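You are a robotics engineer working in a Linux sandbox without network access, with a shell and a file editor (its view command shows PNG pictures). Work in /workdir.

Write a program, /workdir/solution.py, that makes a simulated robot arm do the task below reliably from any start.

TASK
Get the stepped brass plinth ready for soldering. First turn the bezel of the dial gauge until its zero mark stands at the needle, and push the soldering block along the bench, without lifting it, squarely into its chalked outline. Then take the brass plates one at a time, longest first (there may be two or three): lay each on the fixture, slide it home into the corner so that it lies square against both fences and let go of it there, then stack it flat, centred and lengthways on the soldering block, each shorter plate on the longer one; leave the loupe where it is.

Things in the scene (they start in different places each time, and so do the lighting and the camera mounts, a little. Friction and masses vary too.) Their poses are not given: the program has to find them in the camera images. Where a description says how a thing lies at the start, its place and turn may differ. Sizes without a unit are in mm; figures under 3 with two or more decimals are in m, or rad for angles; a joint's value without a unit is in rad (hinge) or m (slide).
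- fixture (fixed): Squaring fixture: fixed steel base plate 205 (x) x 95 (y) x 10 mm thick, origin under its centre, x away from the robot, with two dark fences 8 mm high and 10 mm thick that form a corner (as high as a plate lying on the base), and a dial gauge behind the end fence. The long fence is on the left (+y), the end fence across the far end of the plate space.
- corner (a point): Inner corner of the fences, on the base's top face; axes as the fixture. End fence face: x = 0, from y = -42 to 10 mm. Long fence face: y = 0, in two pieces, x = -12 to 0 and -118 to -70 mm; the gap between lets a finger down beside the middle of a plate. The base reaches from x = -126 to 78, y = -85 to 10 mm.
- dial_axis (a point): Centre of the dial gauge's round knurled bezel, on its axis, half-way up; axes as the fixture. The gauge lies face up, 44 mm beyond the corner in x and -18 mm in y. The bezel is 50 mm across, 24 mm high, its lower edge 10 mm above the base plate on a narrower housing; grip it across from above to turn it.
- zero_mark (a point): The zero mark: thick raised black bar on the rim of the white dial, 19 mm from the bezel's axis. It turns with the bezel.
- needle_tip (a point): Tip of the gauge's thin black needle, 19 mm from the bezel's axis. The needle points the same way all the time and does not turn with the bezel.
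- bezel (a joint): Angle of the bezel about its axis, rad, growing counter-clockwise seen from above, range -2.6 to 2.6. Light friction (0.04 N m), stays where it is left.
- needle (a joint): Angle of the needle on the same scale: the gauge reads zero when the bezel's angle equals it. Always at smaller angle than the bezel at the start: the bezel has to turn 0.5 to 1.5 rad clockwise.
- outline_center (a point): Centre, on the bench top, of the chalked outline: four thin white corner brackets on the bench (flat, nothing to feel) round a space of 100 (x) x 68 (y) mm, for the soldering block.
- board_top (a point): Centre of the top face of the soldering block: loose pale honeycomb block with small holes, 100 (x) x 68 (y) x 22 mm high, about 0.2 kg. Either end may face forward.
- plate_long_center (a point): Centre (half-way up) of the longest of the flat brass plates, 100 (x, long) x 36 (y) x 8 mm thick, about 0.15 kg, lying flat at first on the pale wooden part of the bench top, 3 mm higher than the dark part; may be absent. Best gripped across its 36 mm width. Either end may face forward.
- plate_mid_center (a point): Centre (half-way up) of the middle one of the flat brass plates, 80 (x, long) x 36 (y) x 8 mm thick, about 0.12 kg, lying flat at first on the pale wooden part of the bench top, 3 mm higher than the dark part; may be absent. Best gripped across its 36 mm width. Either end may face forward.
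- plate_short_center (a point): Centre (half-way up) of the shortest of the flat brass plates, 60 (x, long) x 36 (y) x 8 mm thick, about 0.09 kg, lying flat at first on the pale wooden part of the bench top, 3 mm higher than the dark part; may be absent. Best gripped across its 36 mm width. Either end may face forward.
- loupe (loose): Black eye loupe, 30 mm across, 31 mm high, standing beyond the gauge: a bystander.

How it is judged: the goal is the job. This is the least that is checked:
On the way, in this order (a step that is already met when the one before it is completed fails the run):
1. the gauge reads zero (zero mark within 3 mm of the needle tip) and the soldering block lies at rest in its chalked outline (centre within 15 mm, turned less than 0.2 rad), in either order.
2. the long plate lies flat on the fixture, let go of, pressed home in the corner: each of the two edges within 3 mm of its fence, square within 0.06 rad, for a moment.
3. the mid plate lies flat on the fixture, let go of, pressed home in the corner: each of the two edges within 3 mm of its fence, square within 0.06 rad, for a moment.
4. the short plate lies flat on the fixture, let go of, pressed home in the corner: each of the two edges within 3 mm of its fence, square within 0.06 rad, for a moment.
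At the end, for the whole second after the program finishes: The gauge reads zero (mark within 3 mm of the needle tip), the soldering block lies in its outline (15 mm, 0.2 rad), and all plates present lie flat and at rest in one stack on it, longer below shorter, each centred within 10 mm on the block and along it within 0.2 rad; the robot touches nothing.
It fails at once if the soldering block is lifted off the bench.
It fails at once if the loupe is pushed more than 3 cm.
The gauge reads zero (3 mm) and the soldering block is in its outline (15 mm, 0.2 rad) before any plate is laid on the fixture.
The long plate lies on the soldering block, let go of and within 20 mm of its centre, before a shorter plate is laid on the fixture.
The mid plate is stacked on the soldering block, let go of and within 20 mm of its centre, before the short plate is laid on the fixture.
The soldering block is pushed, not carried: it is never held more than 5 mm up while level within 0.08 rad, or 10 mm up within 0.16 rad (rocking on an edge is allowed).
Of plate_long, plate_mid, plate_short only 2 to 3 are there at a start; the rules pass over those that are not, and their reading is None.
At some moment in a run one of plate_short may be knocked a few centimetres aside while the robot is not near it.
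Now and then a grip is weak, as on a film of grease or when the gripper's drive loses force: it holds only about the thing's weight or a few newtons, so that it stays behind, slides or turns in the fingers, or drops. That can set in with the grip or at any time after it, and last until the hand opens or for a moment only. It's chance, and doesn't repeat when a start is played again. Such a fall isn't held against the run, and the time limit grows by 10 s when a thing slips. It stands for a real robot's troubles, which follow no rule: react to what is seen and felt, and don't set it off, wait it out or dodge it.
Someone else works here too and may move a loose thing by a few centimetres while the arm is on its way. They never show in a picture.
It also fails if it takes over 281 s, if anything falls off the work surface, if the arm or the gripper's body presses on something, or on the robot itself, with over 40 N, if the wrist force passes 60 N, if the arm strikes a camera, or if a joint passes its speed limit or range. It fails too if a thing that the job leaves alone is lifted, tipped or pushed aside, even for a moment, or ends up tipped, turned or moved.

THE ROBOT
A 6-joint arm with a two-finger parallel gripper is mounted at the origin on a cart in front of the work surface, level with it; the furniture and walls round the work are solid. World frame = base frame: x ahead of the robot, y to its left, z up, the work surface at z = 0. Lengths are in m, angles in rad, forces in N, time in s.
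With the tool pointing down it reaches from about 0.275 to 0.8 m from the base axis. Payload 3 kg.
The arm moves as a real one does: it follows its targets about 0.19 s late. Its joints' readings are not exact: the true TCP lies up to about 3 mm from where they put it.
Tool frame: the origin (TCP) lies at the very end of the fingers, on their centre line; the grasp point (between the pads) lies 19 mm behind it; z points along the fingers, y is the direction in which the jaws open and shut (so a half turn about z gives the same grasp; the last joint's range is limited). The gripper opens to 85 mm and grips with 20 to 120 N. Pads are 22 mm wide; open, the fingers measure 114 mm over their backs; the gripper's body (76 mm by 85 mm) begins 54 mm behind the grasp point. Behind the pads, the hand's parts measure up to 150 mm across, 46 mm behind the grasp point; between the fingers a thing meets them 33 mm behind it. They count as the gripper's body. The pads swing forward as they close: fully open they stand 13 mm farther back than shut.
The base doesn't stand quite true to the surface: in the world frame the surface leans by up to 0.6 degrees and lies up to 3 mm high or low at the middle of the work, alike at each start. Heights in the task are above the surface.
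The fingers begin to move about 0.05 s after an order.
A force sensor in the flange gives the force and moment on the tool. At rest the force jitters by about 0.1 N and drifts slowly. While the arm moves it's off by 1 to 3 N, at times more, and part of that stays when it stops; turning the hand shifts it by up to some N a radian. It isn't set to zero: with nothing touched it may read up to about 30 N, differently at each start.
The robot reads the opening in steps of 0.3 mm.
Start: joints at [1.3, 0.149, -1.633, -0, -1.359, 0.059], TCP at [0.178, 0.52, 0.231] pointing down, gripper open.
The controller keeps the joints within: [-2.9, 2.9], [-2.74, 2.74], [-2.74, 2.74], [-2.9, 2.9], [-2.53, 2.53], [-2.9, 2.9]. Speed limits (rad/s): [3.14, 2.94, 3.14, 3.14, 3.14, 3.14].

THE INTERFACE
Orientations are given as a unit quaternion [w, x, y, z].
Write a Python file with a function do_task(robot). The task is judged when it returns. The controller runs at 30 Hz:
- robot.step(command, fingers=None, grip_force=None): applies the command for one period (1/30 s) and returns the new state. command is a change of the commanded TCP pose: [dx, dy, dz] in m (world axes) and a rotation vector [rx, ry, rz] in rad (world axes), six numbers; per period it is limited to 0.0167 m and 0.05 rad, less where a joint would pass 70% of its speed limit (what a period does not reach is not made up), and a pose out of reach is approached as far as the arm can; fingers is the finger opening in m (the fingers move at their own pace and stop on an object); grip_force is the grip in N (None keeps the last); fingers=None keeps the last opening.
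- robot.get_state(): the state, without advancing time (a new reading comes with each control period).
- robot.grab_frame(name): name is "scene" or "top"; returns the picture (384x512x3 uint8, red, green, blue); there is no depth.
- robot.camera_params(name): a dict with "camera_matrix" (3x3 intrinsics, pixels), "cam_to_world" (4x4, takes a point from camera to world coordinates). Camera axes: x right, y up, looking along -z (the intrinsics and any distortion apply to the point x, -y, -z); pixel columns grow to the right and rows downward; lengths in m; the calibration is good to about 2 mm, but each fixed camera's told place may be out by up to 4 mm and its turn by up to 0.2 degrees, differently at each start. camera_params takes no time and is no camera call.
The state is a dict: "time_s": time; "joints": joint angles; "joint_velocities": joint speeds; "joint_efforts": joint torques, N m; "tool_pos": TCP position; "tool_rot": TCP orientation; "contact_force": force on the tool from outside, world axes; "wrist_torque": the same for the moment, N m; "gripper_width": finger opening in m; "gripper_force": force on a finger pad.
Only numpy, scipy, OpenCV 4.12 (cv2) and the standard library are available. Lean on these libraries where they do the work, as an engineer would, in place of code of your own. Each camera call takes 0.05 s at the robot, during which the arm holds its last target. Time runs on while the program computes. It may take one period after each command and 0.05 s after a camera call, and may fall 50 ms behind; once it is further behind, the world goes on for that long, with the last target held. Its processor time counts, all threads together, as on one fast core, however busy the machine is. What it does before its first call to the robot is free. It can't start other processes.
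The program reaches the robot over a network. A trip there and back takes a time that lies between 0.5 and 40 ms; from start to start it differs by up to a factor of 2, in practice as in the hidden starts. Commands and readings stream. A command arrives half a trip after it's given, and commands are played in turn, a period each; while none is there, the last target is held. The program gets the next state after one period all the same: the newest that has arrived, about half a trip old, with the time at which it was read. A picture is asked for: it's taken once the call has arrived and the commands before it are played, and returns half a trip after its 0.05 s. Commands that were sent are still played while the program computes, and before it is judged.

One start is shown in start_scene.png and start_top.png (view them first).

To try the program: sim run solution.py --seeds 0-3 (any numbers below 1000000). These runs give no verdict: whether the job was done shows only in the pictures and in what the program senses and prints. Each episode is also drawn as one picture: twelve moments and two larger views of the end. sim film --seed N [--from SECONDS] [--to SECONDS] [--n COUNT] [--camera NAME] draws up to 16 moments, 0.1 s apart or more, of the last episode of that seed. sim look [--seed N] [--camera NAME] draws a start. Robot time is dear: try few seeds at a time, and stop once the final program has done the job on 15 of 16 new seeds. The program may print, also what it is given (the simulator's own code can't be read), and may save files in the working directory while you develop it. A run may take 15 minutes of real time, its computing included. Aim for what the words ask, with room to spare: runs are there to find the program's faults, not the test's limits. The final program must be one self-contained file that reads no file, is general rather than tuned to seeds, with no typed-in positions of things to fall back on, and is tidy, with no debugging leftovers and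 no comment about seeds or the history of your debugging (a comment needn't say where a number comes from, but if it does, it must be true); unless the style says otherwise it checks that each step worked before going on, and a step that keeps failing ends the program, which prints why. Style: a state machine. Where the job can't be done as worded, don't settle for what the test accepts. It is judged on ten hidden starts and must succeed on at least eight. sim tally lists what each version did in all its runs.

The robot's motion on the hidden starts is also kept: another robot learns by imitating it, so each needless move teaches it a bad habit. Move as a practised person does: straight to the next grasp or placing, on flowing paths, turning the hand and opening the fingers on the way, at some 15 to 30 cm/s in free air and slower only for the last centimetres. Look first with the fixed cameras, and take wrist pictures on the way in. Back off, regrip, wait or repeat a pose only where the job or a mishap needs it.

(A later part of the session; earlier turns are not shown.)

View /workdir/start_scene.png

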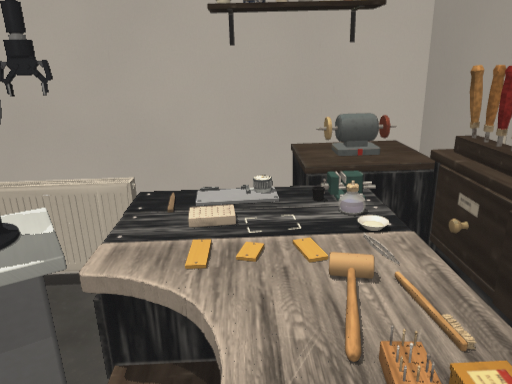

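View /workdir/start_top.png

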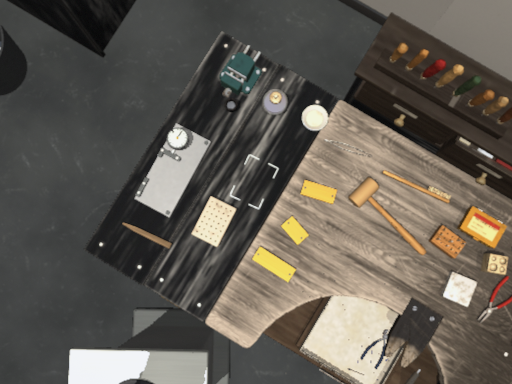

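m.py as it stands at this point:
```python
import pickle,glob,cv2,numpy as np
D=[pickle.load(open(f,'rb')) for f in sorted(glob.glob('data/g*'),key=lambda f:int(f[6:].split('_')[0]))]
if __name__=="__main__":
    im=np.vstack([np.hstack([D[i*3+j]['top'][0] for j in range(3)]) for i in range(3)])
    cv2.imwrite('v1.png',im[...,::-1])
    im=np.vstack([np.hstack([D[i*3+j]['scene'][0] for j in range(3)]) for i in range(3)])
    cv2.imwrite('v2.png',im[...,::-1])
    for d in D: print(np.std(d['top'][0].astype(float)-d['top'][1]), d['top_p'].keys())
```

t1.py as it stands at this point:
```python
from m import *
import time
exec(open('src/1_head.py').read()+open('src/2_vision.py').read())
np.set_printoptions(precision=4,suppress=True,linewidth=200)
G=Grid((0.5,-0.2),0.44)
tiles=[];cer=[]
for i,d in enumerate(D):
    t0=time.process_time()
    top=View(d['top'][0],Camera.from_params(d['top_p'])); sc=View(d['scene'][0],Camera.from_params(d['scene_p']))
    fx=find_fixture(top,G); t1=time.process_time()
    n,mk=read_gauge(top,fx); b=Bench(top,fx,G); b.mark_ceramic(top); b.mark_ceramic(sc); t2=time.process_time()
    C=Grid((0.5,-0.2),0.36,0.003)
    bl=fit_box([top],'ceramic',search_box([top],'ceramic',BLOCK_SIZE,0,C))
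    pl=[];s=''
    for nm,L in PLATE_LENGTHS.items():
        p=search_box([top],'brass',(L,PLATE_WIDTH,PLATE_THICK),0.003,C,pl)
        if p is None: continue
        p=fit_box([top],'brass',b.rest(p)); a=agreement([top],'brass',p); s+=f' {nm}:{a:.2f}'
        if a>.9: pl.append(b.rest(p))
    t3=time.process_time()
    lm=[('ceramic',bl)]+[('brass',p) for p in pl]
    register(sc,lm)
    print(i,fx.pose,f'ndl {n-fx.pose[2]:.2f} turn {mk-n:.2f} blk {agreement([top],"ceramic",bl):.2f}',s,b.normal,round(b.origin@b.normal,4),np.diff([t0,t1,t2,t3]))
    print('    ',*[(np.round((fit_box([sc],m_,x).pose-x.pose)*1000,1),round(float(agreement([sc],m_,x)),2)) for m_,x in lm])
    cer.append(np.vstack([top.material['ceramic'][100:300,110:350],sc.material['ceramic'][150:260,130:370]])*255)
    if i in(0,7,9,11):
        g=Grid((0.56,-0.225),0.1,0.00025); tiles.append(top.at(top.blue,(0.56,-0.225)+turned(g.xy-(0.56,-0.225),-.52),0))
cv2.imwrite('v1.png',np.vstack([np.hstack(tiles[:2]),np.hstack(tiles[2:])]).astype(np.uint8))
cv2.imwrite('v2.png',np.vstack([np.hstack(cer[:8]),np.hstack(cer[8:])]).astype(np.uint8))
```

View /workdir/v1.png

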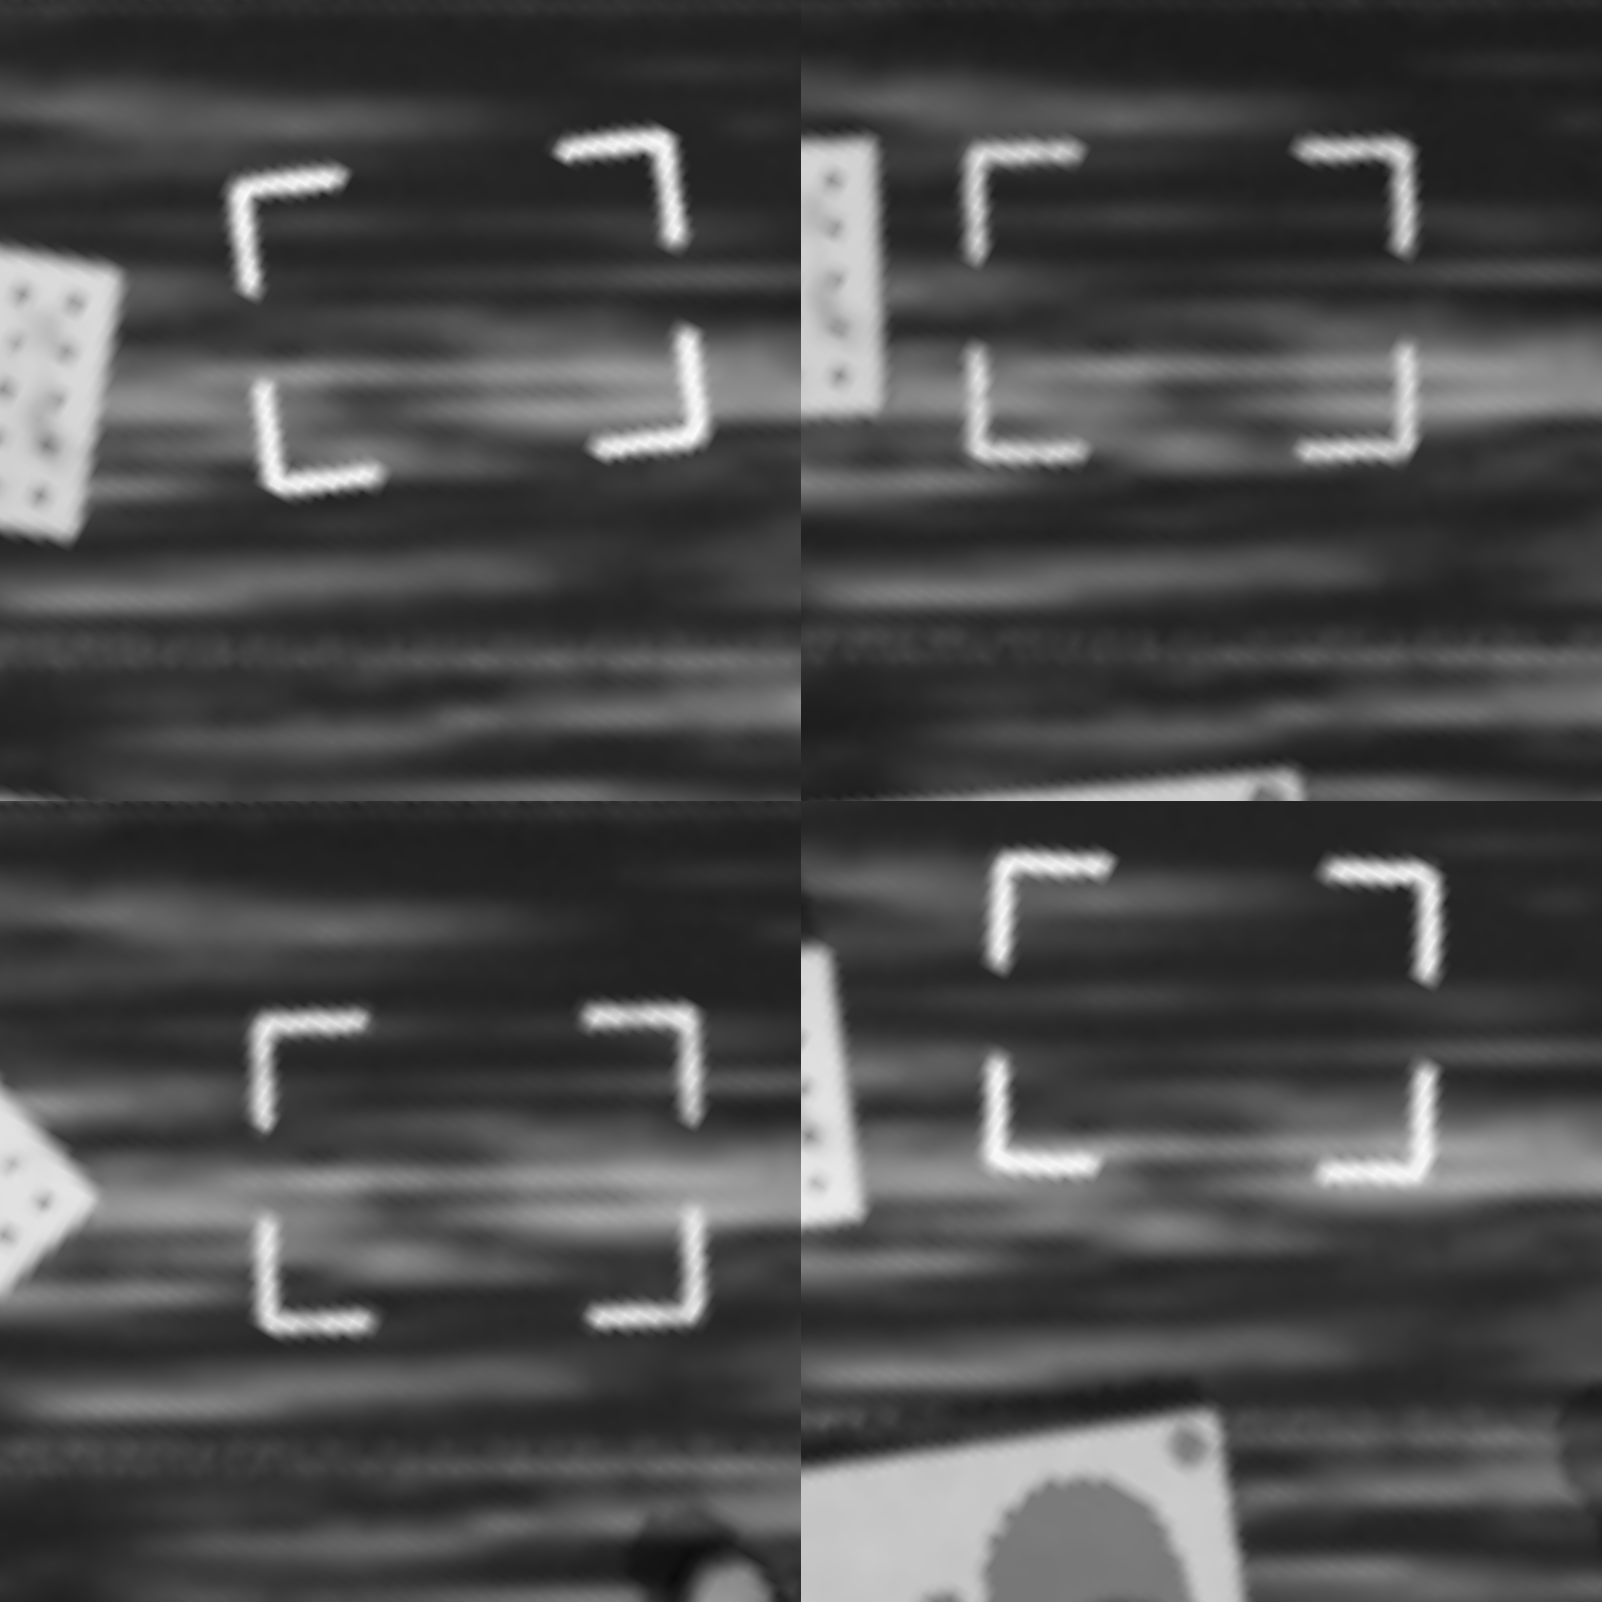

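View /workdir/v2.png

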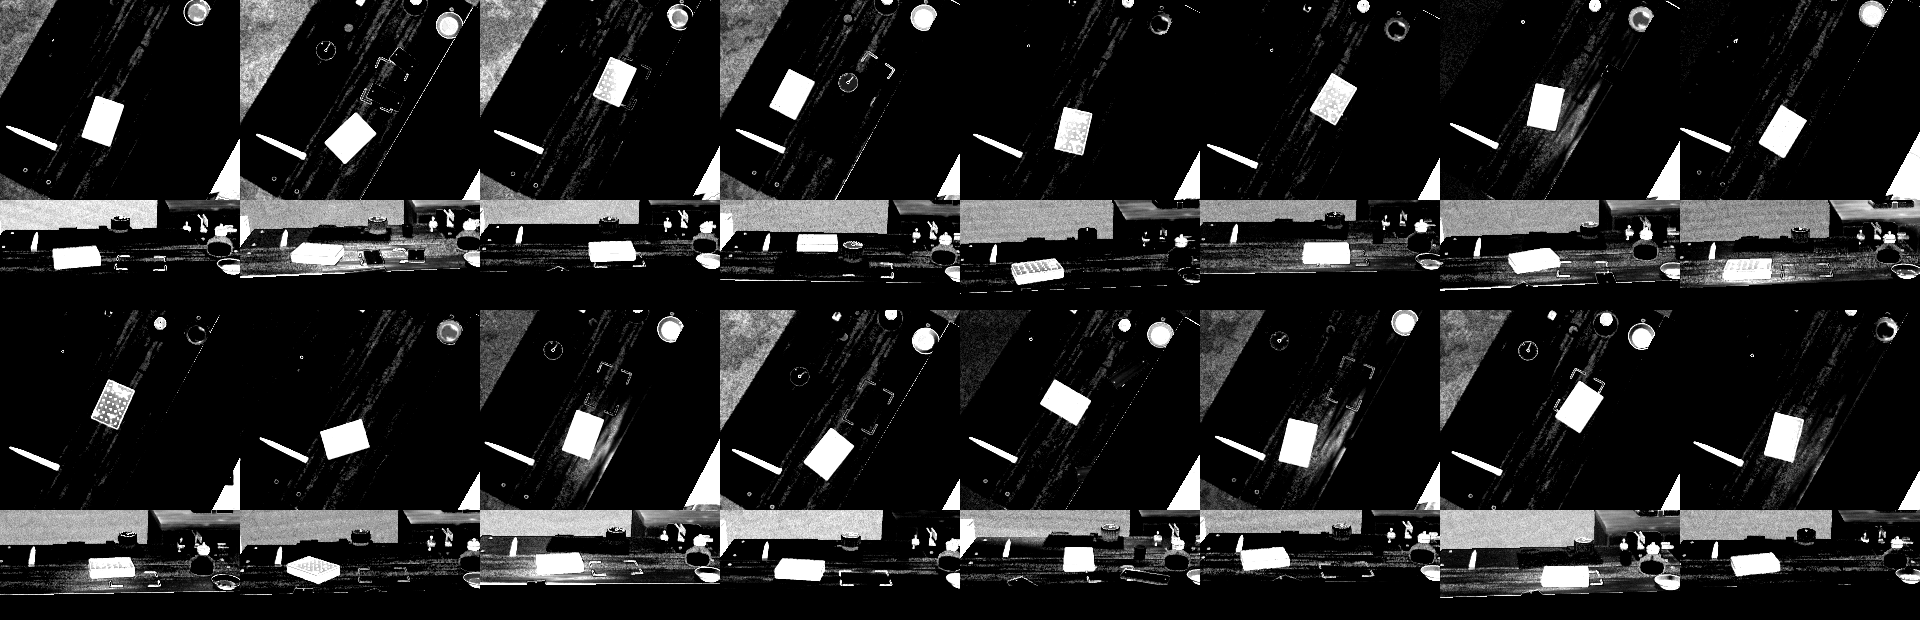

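```bash
cd /workdir; cat > t2.py <<'E'
from m import *
exec(open('src/1_head.py').read()+open('src/2_vision.py').read())
np.set_printoptions(precision=3,suppress=True,linewidth=200)
G=Grid((0.5,-0.2),0.44);C=Grid((0.5,-0.2),0.36,0.003)
R=[]
for i,d in enumerate(D):
    top=View(d['top'][0],Camera.from_params(d['top_p'])); sc=View(d['scene'][0],Camera.from_params(d['scene_p']))
    fx=find_fixture(top,G); b=Bench(top,fx,G); b.mark_ceramic(top); b.mark_ceramic(sc)
    bl=fit_box([top],'ceramic',search_box([top],'ceramic',BLOCK_SIZE,0,C)); pl=[]
    for nm,L in PLATE_LENGTHS.items():
        p=search_box([top],'brass',(L,PLATE_WIDTH,PLATE_THICK),0.003,C,pl)
        if p is None: continue
        p=fit_box([top],'brass',b.rest(p))
        if agreement([top],'brass',p)>.9: pl.append(b.rest(p))
    lm=[('ceramic',bl)]+[('brass',p) for p in pl]
    register(sc,lm)
    def col(v,im,xy,z): return np.array([np.median(v.at(im[...,k].astype(np.float32),xy,z)) for k in range(3)]).round()
    P=to_world(bl.pose,lattice(.08,.05)); Q=to_world(pl[0].pose,lattice(.04,.02)); F=to_world(fx.pose,lattice(.1,.05))
    print(i,'top',col(top,d['top'][0],P,.022),col(top,d['top'][0],F,.01),col(top,d['top'][0],Q,.01),'scene',col(sc,d['scene'][0],P,.022),col(sc,d['scene'][0],P,.002),col(sc,d['scene'][0],F,.01),col(sc,d['scene'][0],Q,.01),col(sc,d['scene'][0],b.wood_points,0))
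    if i in (0,1,7,8):
        S=4;x0,y0=140,175
        row=[]
        for im in (d['scene'][0][...,::-1],cv2.applyColorMap(np.clip((sc.green-sc.blue)*4,0,255).astype(np.uint8),cv2.COLORMAP_TURBO),cv2.cvtColor((sc.material['brass']*255).astype(np.uint8),8)):
            im=cv2.resize(im[y0:y0+115,x0:x0+165],None,fx=S,fy=S,interpolation=0)
            for _,x in lm:
                h=cv2.convexHull(((sc.camera.project(x.corners())-(x0,y0)+.5)*S).astype(np.int32)); cv2.polylines(im,[h],True,(255,0,255),1)
            row.append(im)
        R.append(np.hstack(row))
cv2.imwrite('v1.png',np.vstack(R))
E
python3 t2.py
```

View /workdir/v1.png

```text
0 top [247. 237. 206.] [181. 183. 183.] [253. 221. 103.] scene [231. 215. 182.] [193. 173. 145.] [162. 161. 161.] [235. 186.  94.] [161. 146. 122.]
1 top [247. 238. 218.] [219. 225. 223.] [254. 244. 125.] scene [237. 228. 211.] [153. 142. 127.] [199. 205. 206.] [244. 223. 122.] [171. 159. 143.]
2 top [251. 244. 224.] [213. 222. 219.] [255. 242. 119.] scene [236. 224. 204.] [160. 146. 129.] [184. 192. 191.] [245. 218. 112.] [165. 151. 134.]
3 top [243. 232. 212.] [214. 217. 220.] [253. 233. 115.] scene [236. 226. 207.] [142. 131. 117.] [179. 182. 184.] [235. 198. 102.] [166. 154. 138.]
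4 top [239. 237. 211.] [185. 181. 184.] [240. 243. 122.] scene [245. 239. 220.] [174. 155. 134.] [193. 187. 191.] [246. 237. 120.] [192. 173. 148.]
5 top [244. 245. 225.] [220. 227. 227.] [245. 240. 113.] scene [242. 233. 214.] [186. 167. 146.] [207. 211. 211.] [244. 218. 110.] [184. 167. 144.]
6 top [237. 234. 215.] [203. 212. 219.] [239. 236. 118.] scene [240. 230. 215.] [183. 166. 149.] [188. 192. 198.] [241. 212. 109.] [174. 159. 144.]
7 top [240. 229. 205.] [193. 201. 201.] [244. 245. 124.] scene [244. 239. 223.] [163. 148. 131.] [209. 213. 212.] [247. 237. 130.] [191. 176. 154.]
8 top [182. 163. 139.] [206. 202. 195.] [244. 239. 108.] scene [181. 160. 138.] [184. 162. 141.] [192. 185. 178.] [243. 210. 103.] [187. 164. 136.]
9 top [249. 241. 221.] [203. 208. 214.] [250. 242. 117.] scene [246. 242. 231.] [169. 154. 138.] [202. 204. 214.] [246. 230. 121.] [194. 178. 161.]
10 top [239. 225. 196.] [163. 167. 166.] [254. 247. 124.] scene [225. 208. 178.] [205. 183. 157.] [160. 159. 155.] [241. 206. 104.] [159. 143. 124.]
11 top [248. 239. 220.] [181. 194. 196.] [250. 220. 102.] scene [202. 183. 162.] [159. 144. 127.] [136. 144. 145.] [208. 162.  81.] [132. 120. 106.]
12 top [243. 233. 212.] [211. 212. 218.] [249. 249. 138.] scene [236. 227. 210.] [224. 212. 192.] [187. 187. 192.] [246. 224. 119.] [168. 157. 142.]
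13 top [237. 227. 202.] [184. 196. 195.] [254. 243. 123.] scene [234. 224. 206.] [154. 142. 127.] [182. 191. 193.] [242. 215. 110.] [162. 151. 135.]
14 top [246. 234. 209.] [181. 187. 183.] [254. 237. 113.] scene [215. 199. 174.] [184. 169. 148.] [152. 156. 153.] [225. 182.  96.] [144. 133. 118.]
15 top [234. 233. 208.] [168. 182. 180.] [236. 237. 123.] scene [237. 226. 206.] [177. 162. 143.] [163. 173. 174.] [244. 214. 106.] [167. 154. 138.]
```

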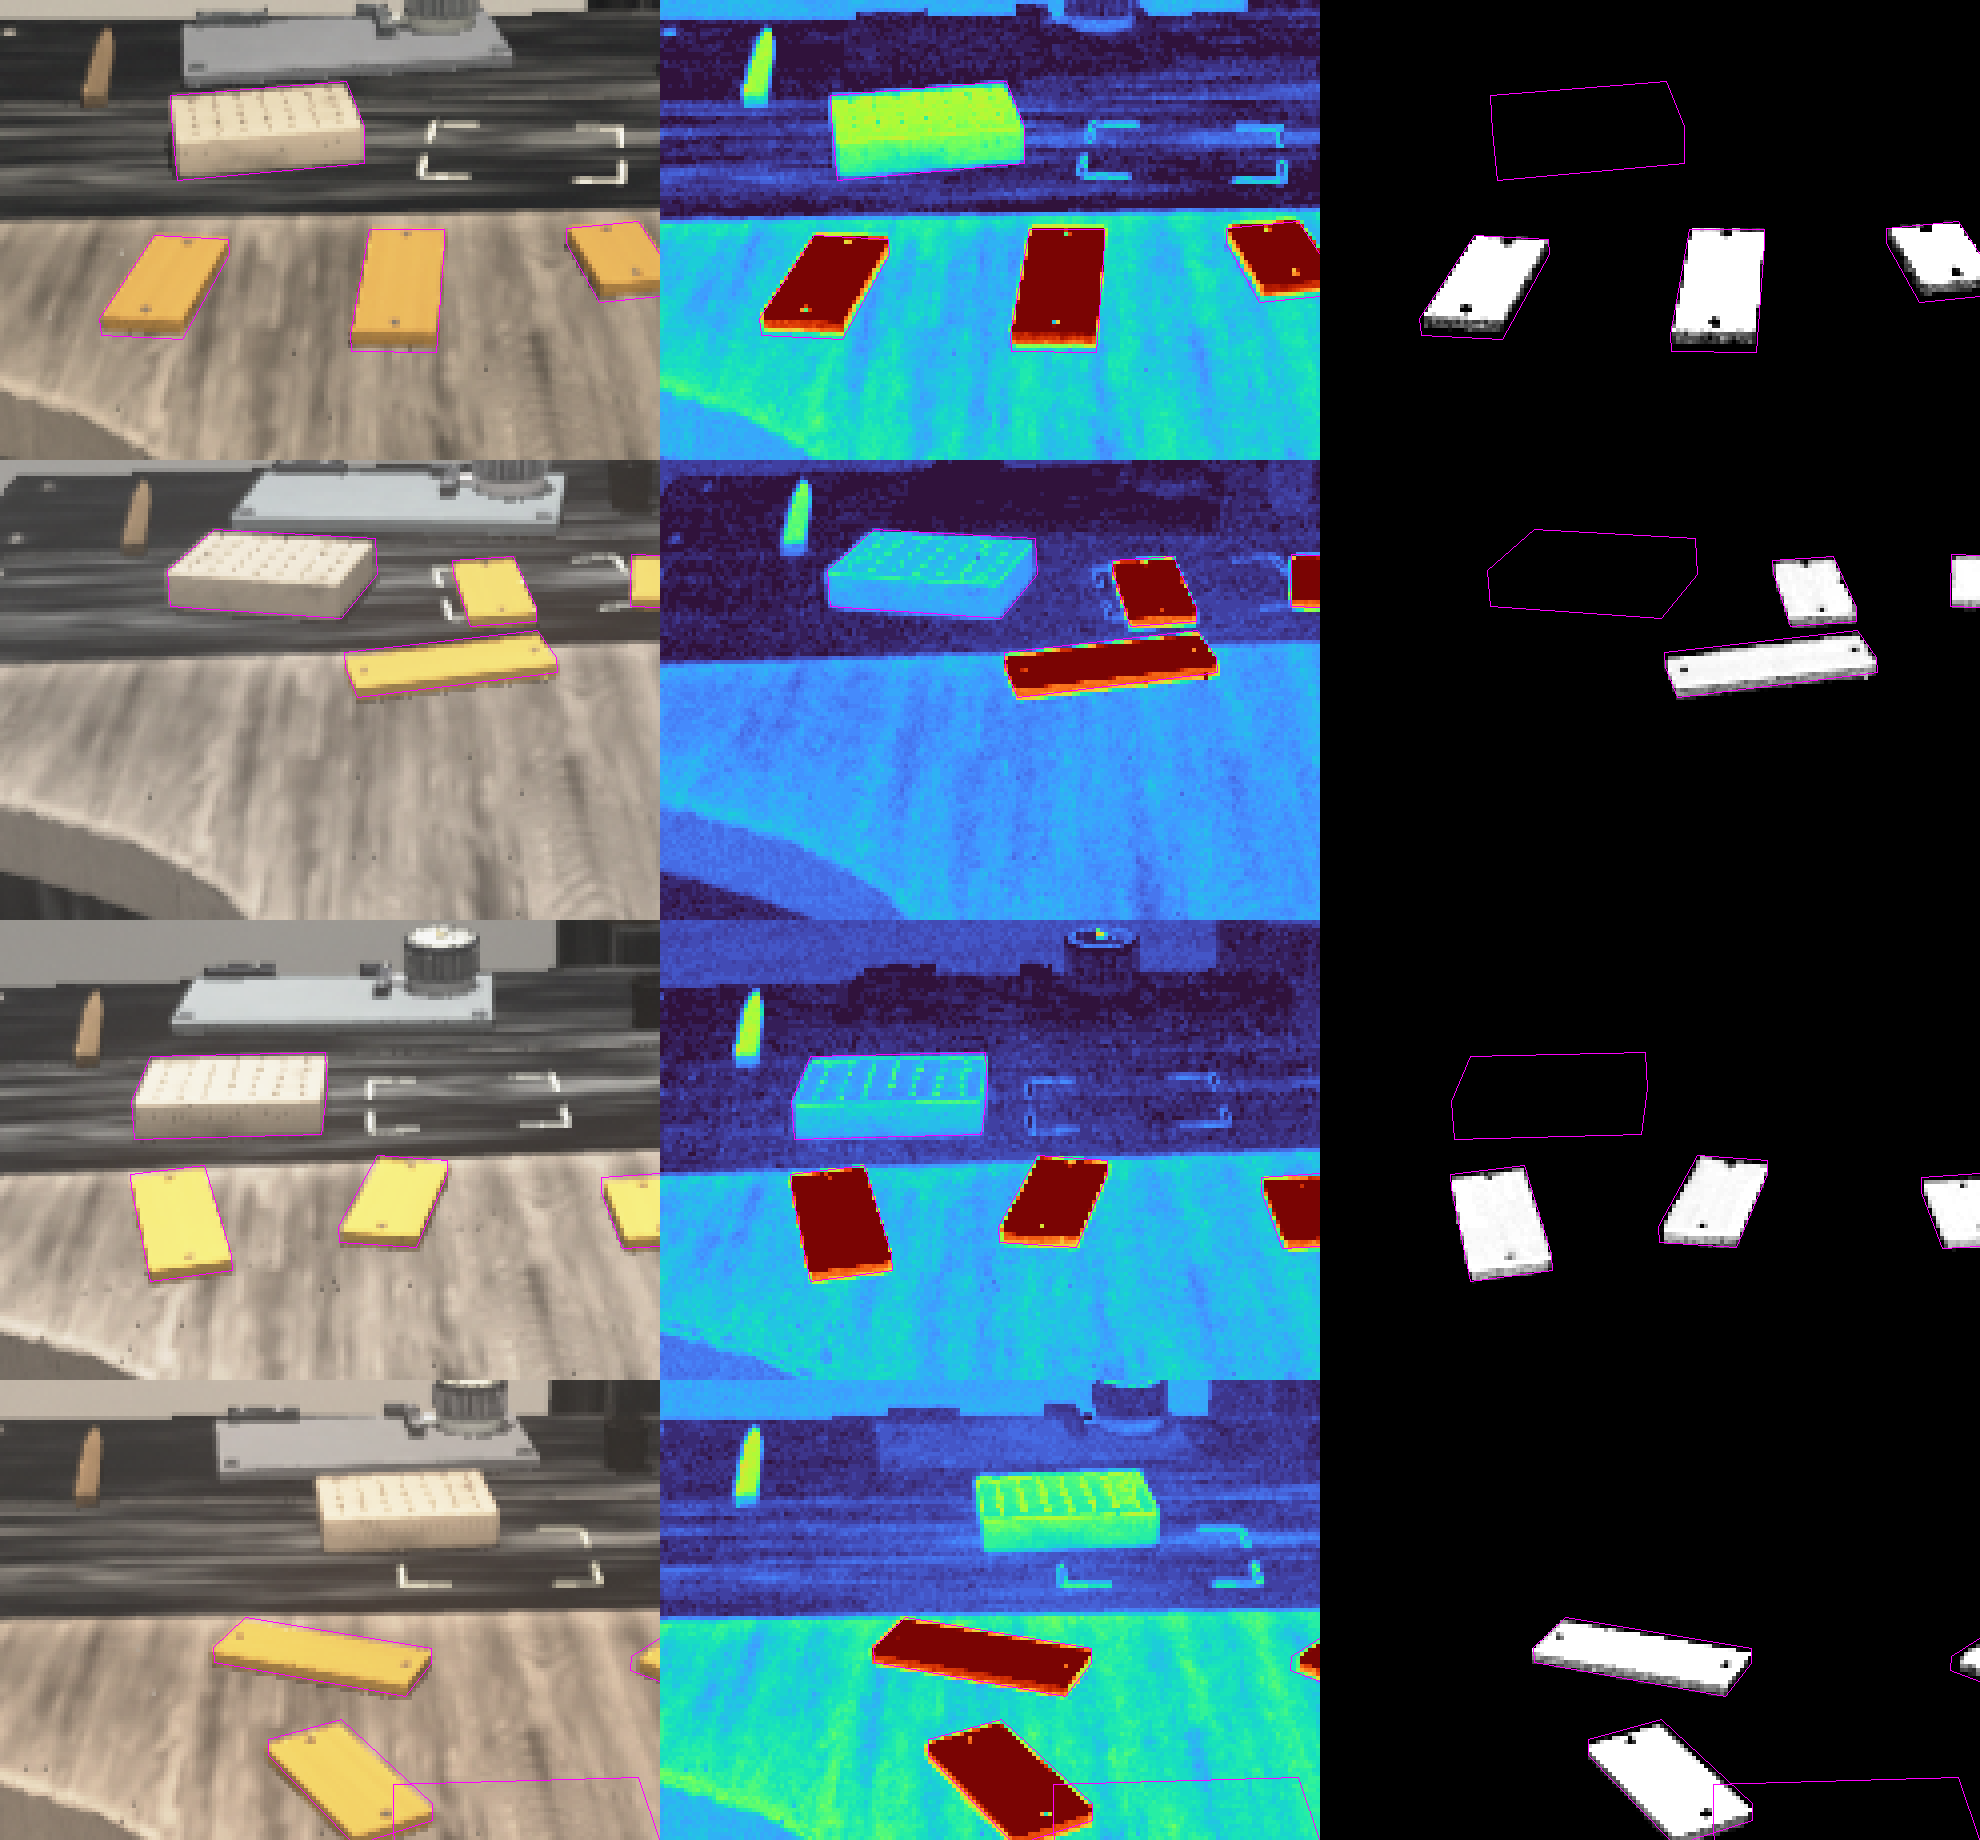

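```bash
cd /workdir; cat > exp1.py <<'E'
import numpy as np, pickle, os
def do_task(robot):
    s=robot.get_state(); cmd=np.r_[s['tool_pos'],2*np.arctan2(s['tool_rot'][2],s['tool_rot'][1])]; L=[]; P=[]
    def step(t,f=None,g=None):
        nonlocal s,cmd
        d=t-cmd; s=robot.step([*d[:3],0,0,d[3]],f,g); cmd=t.copy()
        L.append(np.r_[s['time_s'],cmd,s['tool_pos'],2*np.arctan2(s['tool_rot'][2],s['tool_rot'][1]),s['contact_force'],s['gripper_width'],s['gripper_force'],s['wrist_torque']])
    def go(t,T,f=None):
        a=cmd.copy(); t=np.array(t,float); n=int(T*30)
        for i in range(1,n+1):
            u=i/n; step(a+(t-a)*u*u*(3-2*u),f)
    def touch(v):
        f0=s['contact_force'][2]
        while s['contact_force'][2]-f0<4 and cmd[2]>-0.025: step(cmd-[0,0,v/30,0])
        print('touch',cmd.round(4),s['tool_pos'].round(4),round(s['gripper_width'],4),end=' ')
        go(cmd,0.5); print('F',(s['contact_force'][2]-f0).round(1),s['tool_pos'][2].round(4))
    def pic(): P.append((robot.grab_frame('top'),robot.grab_frame('scene'),dict(s)))
    go([0.53,-0.06,0.08,-0.5],3,0.036); go([0.53,-0.06,0.02,-0.5],.7); go(cmd,.3); touch(0.008); pic()
    go(cmd+[0,0,.04,0],.5); go([0.566,-0.23,0.05,-0.5],1); pic(); go([0.566,-0.23,0.008,-0.5],.6); go(cmd,.3); touch(0.008)
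    go(cmd+[0,0,.004,0],.6,0.06); touch(0.012)
    go(cmd+[0,0,.05,0],.5,0.036); go([0.35,-0.45,0.05,-0.5],1.5); pic(); go([0.35,-0.45,0.011,-0.5],.6); go(cmd,.3); touch(0.008)
    go(cmd+[0,0,.05,0],.5)
    pickle.dump((np.array(L),P,robot.camera_params('top'),robot.camera_params('scene')),open(f'data/e{len([f for f in os.listdir("data") if f[0]=="e"])}.pkl','wb'))
E
sim run exp1.py --seeds 0; sim run exp1.py --seeds 7; python3 -c "import matplotlib; print('mpl')"; python3 - <<'E'
import pickle,numpy as np
np.set_printoptions(precision=4,suppress=True,linewidth=200,threshold=100000)
L=pickle.load(open('/workdir/data/e0.pkl','rb'))[0]
print(L[:200:3,[0,2,6,3,7,9,10,11,12]]); print(L[290:380:1,[0,3,7,9,10,11,12]])
E
```

```text
seed 0: stopped at 11.63 s: the force at the wrist passed 60 N (11.63 s)
  peaks (forces smoothed over 0.04 s; joint_speed as a share of its limit): {'wrist_N': 63.38, 'joint_speed': 0.25}
  printed:
    touch [ 0.53   -0.06    0.0083 -0.5   ] [ 0.5301 -0.0597  0.0106] 0.0359 F 25.2 0.0104
    touch [ 0.566  -0.23    0.0061 -0.5   ] [ 0.5664 -0.2302  0.0091] 0.0359 F 19.6 0.0085
    touch [ 0.566  -0.23   -0.0015 -0.5   ] [ 0.5675 -0.2306  0.0049] 0.0599 F 32.8 0.0039
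seed 0 drawn, picture: /workdir/pics/film_17_0.png
1 run
seed 7: stopped at 12.50 s: the force at the wrist passed 60 N (12.5 s)
  peaks (forces smoothed over 0.04 s; joint_speed as a share of its limit): {'wrist_N': 60.62, 'joint_speed': 0.25}
  printed:
    touch [ 0.53   -0.06    0.0083 -0.5   ] [ 0.5301 -0.0598  0.0105] 0.0359 F 25.2 0.0104
    touch [ 0.566  -0.23   -0.0011 -0.5   ] [ 0.566  -0.2301  0.0012] 0.0359 F 20.0 0.0011
    touch [ 0.566  -0.23   -0.0091 -0.5   ] [ 0.567  -0.2305 -0.003 ] 0.0602 F 42.5 -0.0031
seed 7 drawn, picture: /workdir/pics/film_18_7.png
1 run
Traceback (most recent call last):
  File "<string>", line 1, in <module>
    import matplotlib; print('mpl')
    ^^^^^^^^^^^^^^^^^
ModuleNotFoundError: No module named 'matplotlib'
Traceback (most recent call last):
  File "<stdin>", line 3, in <module>
FileNotFoundError: [Errno 2] No such file or directory: '/workdir/data/e0.pkl'
```

View /workdir/pics/film_17_0.png

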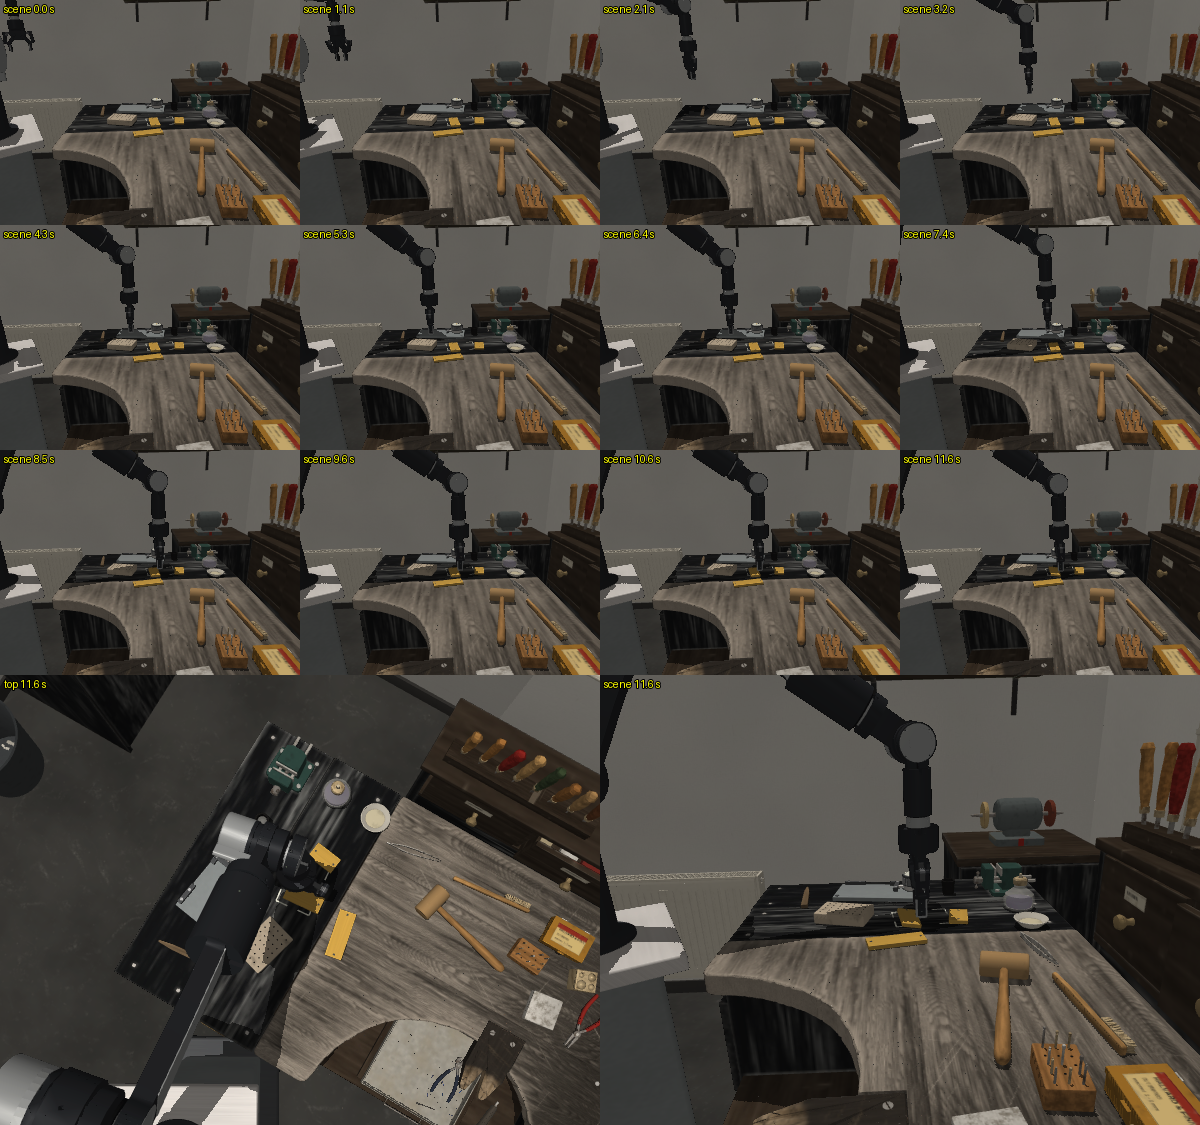

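```bash
cd /workdir; sed -i 's/go(cmd+\[0,0,.05,0\],.5,0.036); go(\[0.35,-0.45,0.05,-0.5\],1.5)/go(cmd+[0,0,.05,0],.5); go([0.45,-0.15,0.05,1.0],1.5); go(cmd,.5); pic(); go([0.35,-0.45,0.05,-0.5],1.5,0.036); go(cmd,.5)/; s/touch(0.012)/touch(0.006)/; s/-0.5\],1); pic()/-0.5],1); go(cmd,.4); pic()/' exp1.py; sim run exp1.py --seeds 7;  python3 - <<'E'
import pickle,numpy as np,cv2
np.set_printoptions(precision=4,suppress=True,linewidth=200,threshold=100000)
L,P,_,_=pickle.load(open('/workdir/data/e0.pkl','rb'))
print(L[:130:3,[0,2,6,3,7,9,10,11,12]]); print(L[155:200:1,[0,3,7,9,10,11,12]])
cv2.imwrite('v1.png',np.vstack([np.hstack([p[k] for p in P]) for k in (0,1)])[...,::-1])
for p in P: print(p[2]['tool_pos'],p[2]['joints'])
E
```

View /workdir/v1.png

```text
seed 7: ran (22.07 s)
  peaks (forces smoothed over 0.04 s; joint_speed as a share of its limit): {'wrist_N': 25.83, 'joint_speed': 0.43}; upsets: ['plate_short knocked at 13.7 s']
  printed:
    touch [ 0.53   -0.06    0.0083 -0.5   ] [ 0.5301 -0.0598  0.0105] 0.0359 F 25.2 0.0104
    touch [ 0.566  -0.23   -0.0011 -0.5   ] [ 0.566  -0.2301  0.0012] 0.0359 F 19.2 0.001
    touch [ 0.566  -0.23   -0.0053 -0.5   ] [ 0.5659 -0.2301 -0.0028] 0.0599 F 18.8 -0.003
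    touch [ 0.35   -0.45    0.0041 -0.5   ] [ 0.3501 -0.4498  0.0063] 0.0359 F 21.2 0.0061
seed 7 drawn, picture: /workdir/pics/film_19_7.png
1 run
[[  0.025    0.5199   0.5201   0.2307   0.2307   1.7075  -4.9866   0.3964   0.0853]
 [  0.125    0.5168   0.5201   0.2299   0.2307   1.6533  -5.2655   0.388    0.0789]
 [  0.225    0.5102   0.5201   0.2282   0.2308   1.8704  -4.8575   0.3582   0.0651]
 [  0.325    0.5002   0.517    0.2256   0.2304   1.763   -5.6095   0.0407   0.0503]
 [  0.425    0.4873   0.51     0.2222   0.2283   1.347   -5.7623   0.0639   0.0365]
 [  0.525    0.4716   0.4998   0.2181   0.2257   1.6183  -5.6215   1.0762   0.0359]
 [  0.625    0.4535   0.4868   0.2134   0.2225   1.2804  -5.3526  -1.1656   0.0359]
 [  0.725    0.4331   0.4713   0.2081   0.2186  -0.1403  -5.0093   0.585    0.0359]
 [  0.825    0.4107   0.4535   0.2023   0.214    1.9868  -5.0564   1.4261   0.0359]
 [  0.925    0.3866   0.4334   0.1961   0.2088   1.295   -6.1493   0.624    0.0359]
 [  1.025    0.3611   0.4114   0.1894   0.2031   0.5738  -7.1805   0.1297   0.0359]
 [  1.125    0.3343   0.3876   0.1825   0.197    2.5413  -5.7507  -0.7562   0.0359]
 [  1.225    0.3066   0.3624   0.1753   0.1904   3.8559  -5.6942  -0.054    0.0359]
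 [  1.325    0.2782   0.336    0.1679   0.1836   0.9364  -6.7221   1.3618   0.0359]
 [  1.425    0.2494   0.3087   0.1604   0.1765   2.3893  -8.4776  -0.4163   0.0359]
 [  1.525    0.2204   0.2807   0.1529   0.1693   0.9615  -7.8907   1.2488   0.0359]
 [  1.625    0.1915   0.2522   0.1454   0.1619   1.0312  -7.8394   0.667    0.0359]
 [  1.725    0.1629   0.2237   0.1379   0.1559   0.3301  -9.69     1.9459   0.0359]
 [  1.825    0.135    0.1955   0.1307   0.1509   0.8446  -9.6705   1.9066   0.0359]
 [  1.925    0.1079   0.1668   0.1236   0.1434   2.1794  -6.9564  -0.9189   0.0359]
 [  2.025    0.0819   0.1376   0.1169   0.1331   2.5051  -9.2882  -0.013    0.0359]
 [  2.125    0.0573   0.1104   0.1105   0.1254   2.1608  -9.8805  -0.4363   0.0359]
 [  2.225    0.0343   0.0847   0.1045   0.1192   0.0295 -10.4655   0.3729   0.0359]
 [  2.325    0.0132   0.0602   0.099    0.113    0.2573  -8.7506   0.363    0.0359]
 [  2.425   -0.0057   0.0373   0.0941   0.1072  -0.1585  -8.3209   0.4966   0.0359]
 [  2.525   -0.0223   0.0161   0.0898   0.1018  -0.4412  -9.4989   0.8587   0.0359]
 [  2.625   -0.0361  -0.0029   0.0862   0.0969   0.4562 -10.5058   1.4868   0.0359]
 [  2.725   -0.0471  -0.0196   0.0834   0.0926   2.1825 -11.0881   0.5416   0.0359]
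 [  2.825   -0.0548  -0.0336   0.0813   0.089    0.2198 -10.1189   0.1569   0.0359]
 [  2.925   -0.0592  -0.0448   0.0802   0.0857  -1.0493 -10.3767   0.2963   0.0359]
 [  3.025   -0.06    -0.0528   0.0796   0.0828  -0.3427 -10.3608   0.616    0.0359]
 [  3.125   -0.06    -0.0573   0.0743   0.081   -0.0184 -10.4167   0.0722   0.0359]
 [  3.225   -0.06    -0.0589   0.0644   0.0791  -0.4211 -10.1817   1.4435   0.0359]
 [  3.325   -0.06    -0.0594   0.0521   0.0746  -0.3849  -9.8828   1.064    0.0359]
 [  3.425   -0.06    -0.0596   0.0395   0.0672  -0.296   -9.4666   2.2819   0.0359]
 [  3.525   -0.06    -0.0597   0.0286   0.0554  -0.3028  -9.3995   1.6276   0.0359]
 [  3.625   -0.06    -0.0597   0.0215   0.0418  -0.2306  -9.0345  -0.3866   0.0359]
 [  3.725   -0.06    -0.0597   0.02     0.0307  -1.0299 -10.3393   0.1122   0.0359]
 [  3.825   -0.06    -0.0597   0.02     0.0239  -0.1633  -9.6266   0.0241   0.0359]
 [  3.925   -0.06    -0.0597   0.02     0.0215  -1.107  -10.0464   0.667    0.0359]
 [  4.025   -0.06    -0.0597   0.0197   0.0212  -0.2387  -9.4019   0.6944   0.0359]
 [  4.125   -0.06    -0.0598   0.0189   0.0211  -0.587   -9.7387   0.9121   0.0359]
 [  4.225   -0.06    -0.0597   0.0181   0.0208  -0.3728  -9.9858   0.5894   0.0359]
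 [  4.325   -0.06    -0.0598   0.0173   0.0197  -0.611   -9.7294   1.0251   0.0359]]
[[  5.1917   0.0104   0.0126  -0.2939  -9.9265   1.2114   0.0359]
 [  5.225    0.0101   0.0123  -0.5895  -9.7131   1.1481   0.0359]
 [  5.2583   0.0099   0.012   -0.4311  -9.9321   1.4905   0.0359]
 [  5.2917   0.0096   0.0118  -0.8814 -10.1908   0.9521   0.0359]
 [  5.325    0.0093   0.0115  -1.073   -9.8737   0.8596   0.0359]
 [  5.3583   0.0091   0.0112  -0.7039 -10.1247   0.8154   0.0359]
 [  5.3917   0.0088   0.011   -0.2874 -10.2175   0.8204   0.0359]
 [  5.425    0.0085   0.0107  -0.452   -9.5297   0.5211   0.0359]
 [  5.4583   0.0083   0.0105  -1.6141  -9.6546   9.6336   0.0359]
 [  5.4917   0.0083   0.0105  -2.1436  -9.5084  15.318    0.0359]
 [  5.525    0.0083   0.0105  -2.1653  -9.3629  16.9052   0.0359]
 [  5.5583   0.0083   0.0105  -2.3955  -9.32    18.3396   0.0359]
 [  5.5917   0.0083   0.0104  -2.4276  -9.2142  20.1993   0.0359]
 [  5.625    0.0083   0.0104  -2.4424  -9.29    22.4564   0.0359]
 [  5.6583   0.0083   0.0104  -4.3142  -8.6179  24.2998   0.0359]
 [  5.6917   0.0083   0.0104  -4.6814  -9.0021  25.1985   0.0359]
 [  5.725    0.0083   0.0104  -5.0557  -8.8118  25.2684   0.0359]
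 [  5.7583   0.0083   0.0104  -4.7514  -8.7841  25.2779   0.0359]
 [  5.7917   0.0083   0.0104  -5.0988  -8.7788  25.7918   0.0359]
 [  5.825    0.0083   0.0104  -5.2386  -8.7303  25.6966   0.0359]
 [  5.8583   0.0083   0.0104  -5.0949  -8.6353  26.213    0.0359]
 [  5.8917   0.0083   0.0104  -5.1471  -8.8527  25.9969   0.0359]
 [  5.925    0.0083   0.0104  -4.8299  -8.7096  26.0091   0.0359]
 [  5.9583   0.0083   0.0104  -5.0079  -8.687   26.1439   0.0359]
 [  6.1417   0.0088   0.0104  -5.268   -8.7629  26.027    0.0359]
 [  6.175    0.0102   0.0104  -5.2417  -8.5645  25.7934   0.0359]
 [  6.2083   0.0124   0.0104  -5.2564  -8.6789  25.811    0.0359]
 [  6.2417   0.0153   0.0104  -5.0313  -8.7817  26.0323   0.0359]
 [  6.275    0.0186   0.0104  -4.9049  -8.4805  26.1296   0.0359]
 [  6.3083   0.0223   0.0104  -5.0192  -8.737   25.962    0.0359]
 [  6.3417   0.0263   0.0104  -4.954   -8.6705  26.107    0.0359]
 [  6.375    0.0303   0.0105  -2.0873  -9.4454  15.632    0.0359]
 [  6.4083   0.0342   0.0109  -0.7324 -10.0687  -0.5971   0.0359]
 [  6.4417   0.0379   0.012    0.3807  -9.5363   0.5237   0.0359]
 [  6.475    0.0413   0.0138   0.0962  -9.7683   0.8528   0.0359]
 [  6.5083   0.0441   0.0164  -0.7921 -10.0069  -0.087    0.0359]
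 [  6.5417   0.0463   0.0197  -0.0959  -9.3087  -0.6586   0.0359]
 [  6.575    0.0478   0.0233  -0.5174 -10.158    0.4452   0.0359]
 [  6.6083   0.0483   0.0272   0.4005 -10.3931   2.0386   0.0359]
 [  6.6417   0.0483   0.0314   1.4742  -9.9656   1.6256   0.0359]
 [  6.675    0.0483   0.0354   0.0419  -9.9918   0.7928   0.0359]
 [  6.7083   0.0483   0.039    0.0214  -9.5915   0.1503   0.0359]
 [  6.7417   0.0484   0.042   -1.2934 -10.6255   0.9133   0.0359]
 [  6.775    0.0484   0.0442  -0.5865 -10.3879   1.021    0.0359]
 [  6.8083   0.0484   0.0457  -0.4195 -10.2638   1.2863   0.0359]]
[ 0.5301 -0.0598  0.0104] [-0.0516  0.3589 -1.8661 -0.     -0.9169  0.4485]
[ 0.5659 -0.2292  0.0508] [-0.3318  0.4716 -1.6162  0.0001 -1.0535  0.1682]
[ 0.4504 -0.15    0.0509] [-0.2532  0.1552 -2.0181  0.0001 -0.9687 -1.2524]
[ 0.3505 -0.4491  0.0507] [-0.8513  0.377  -1.7449  0.0001 -1.0186 -0.3532]
```

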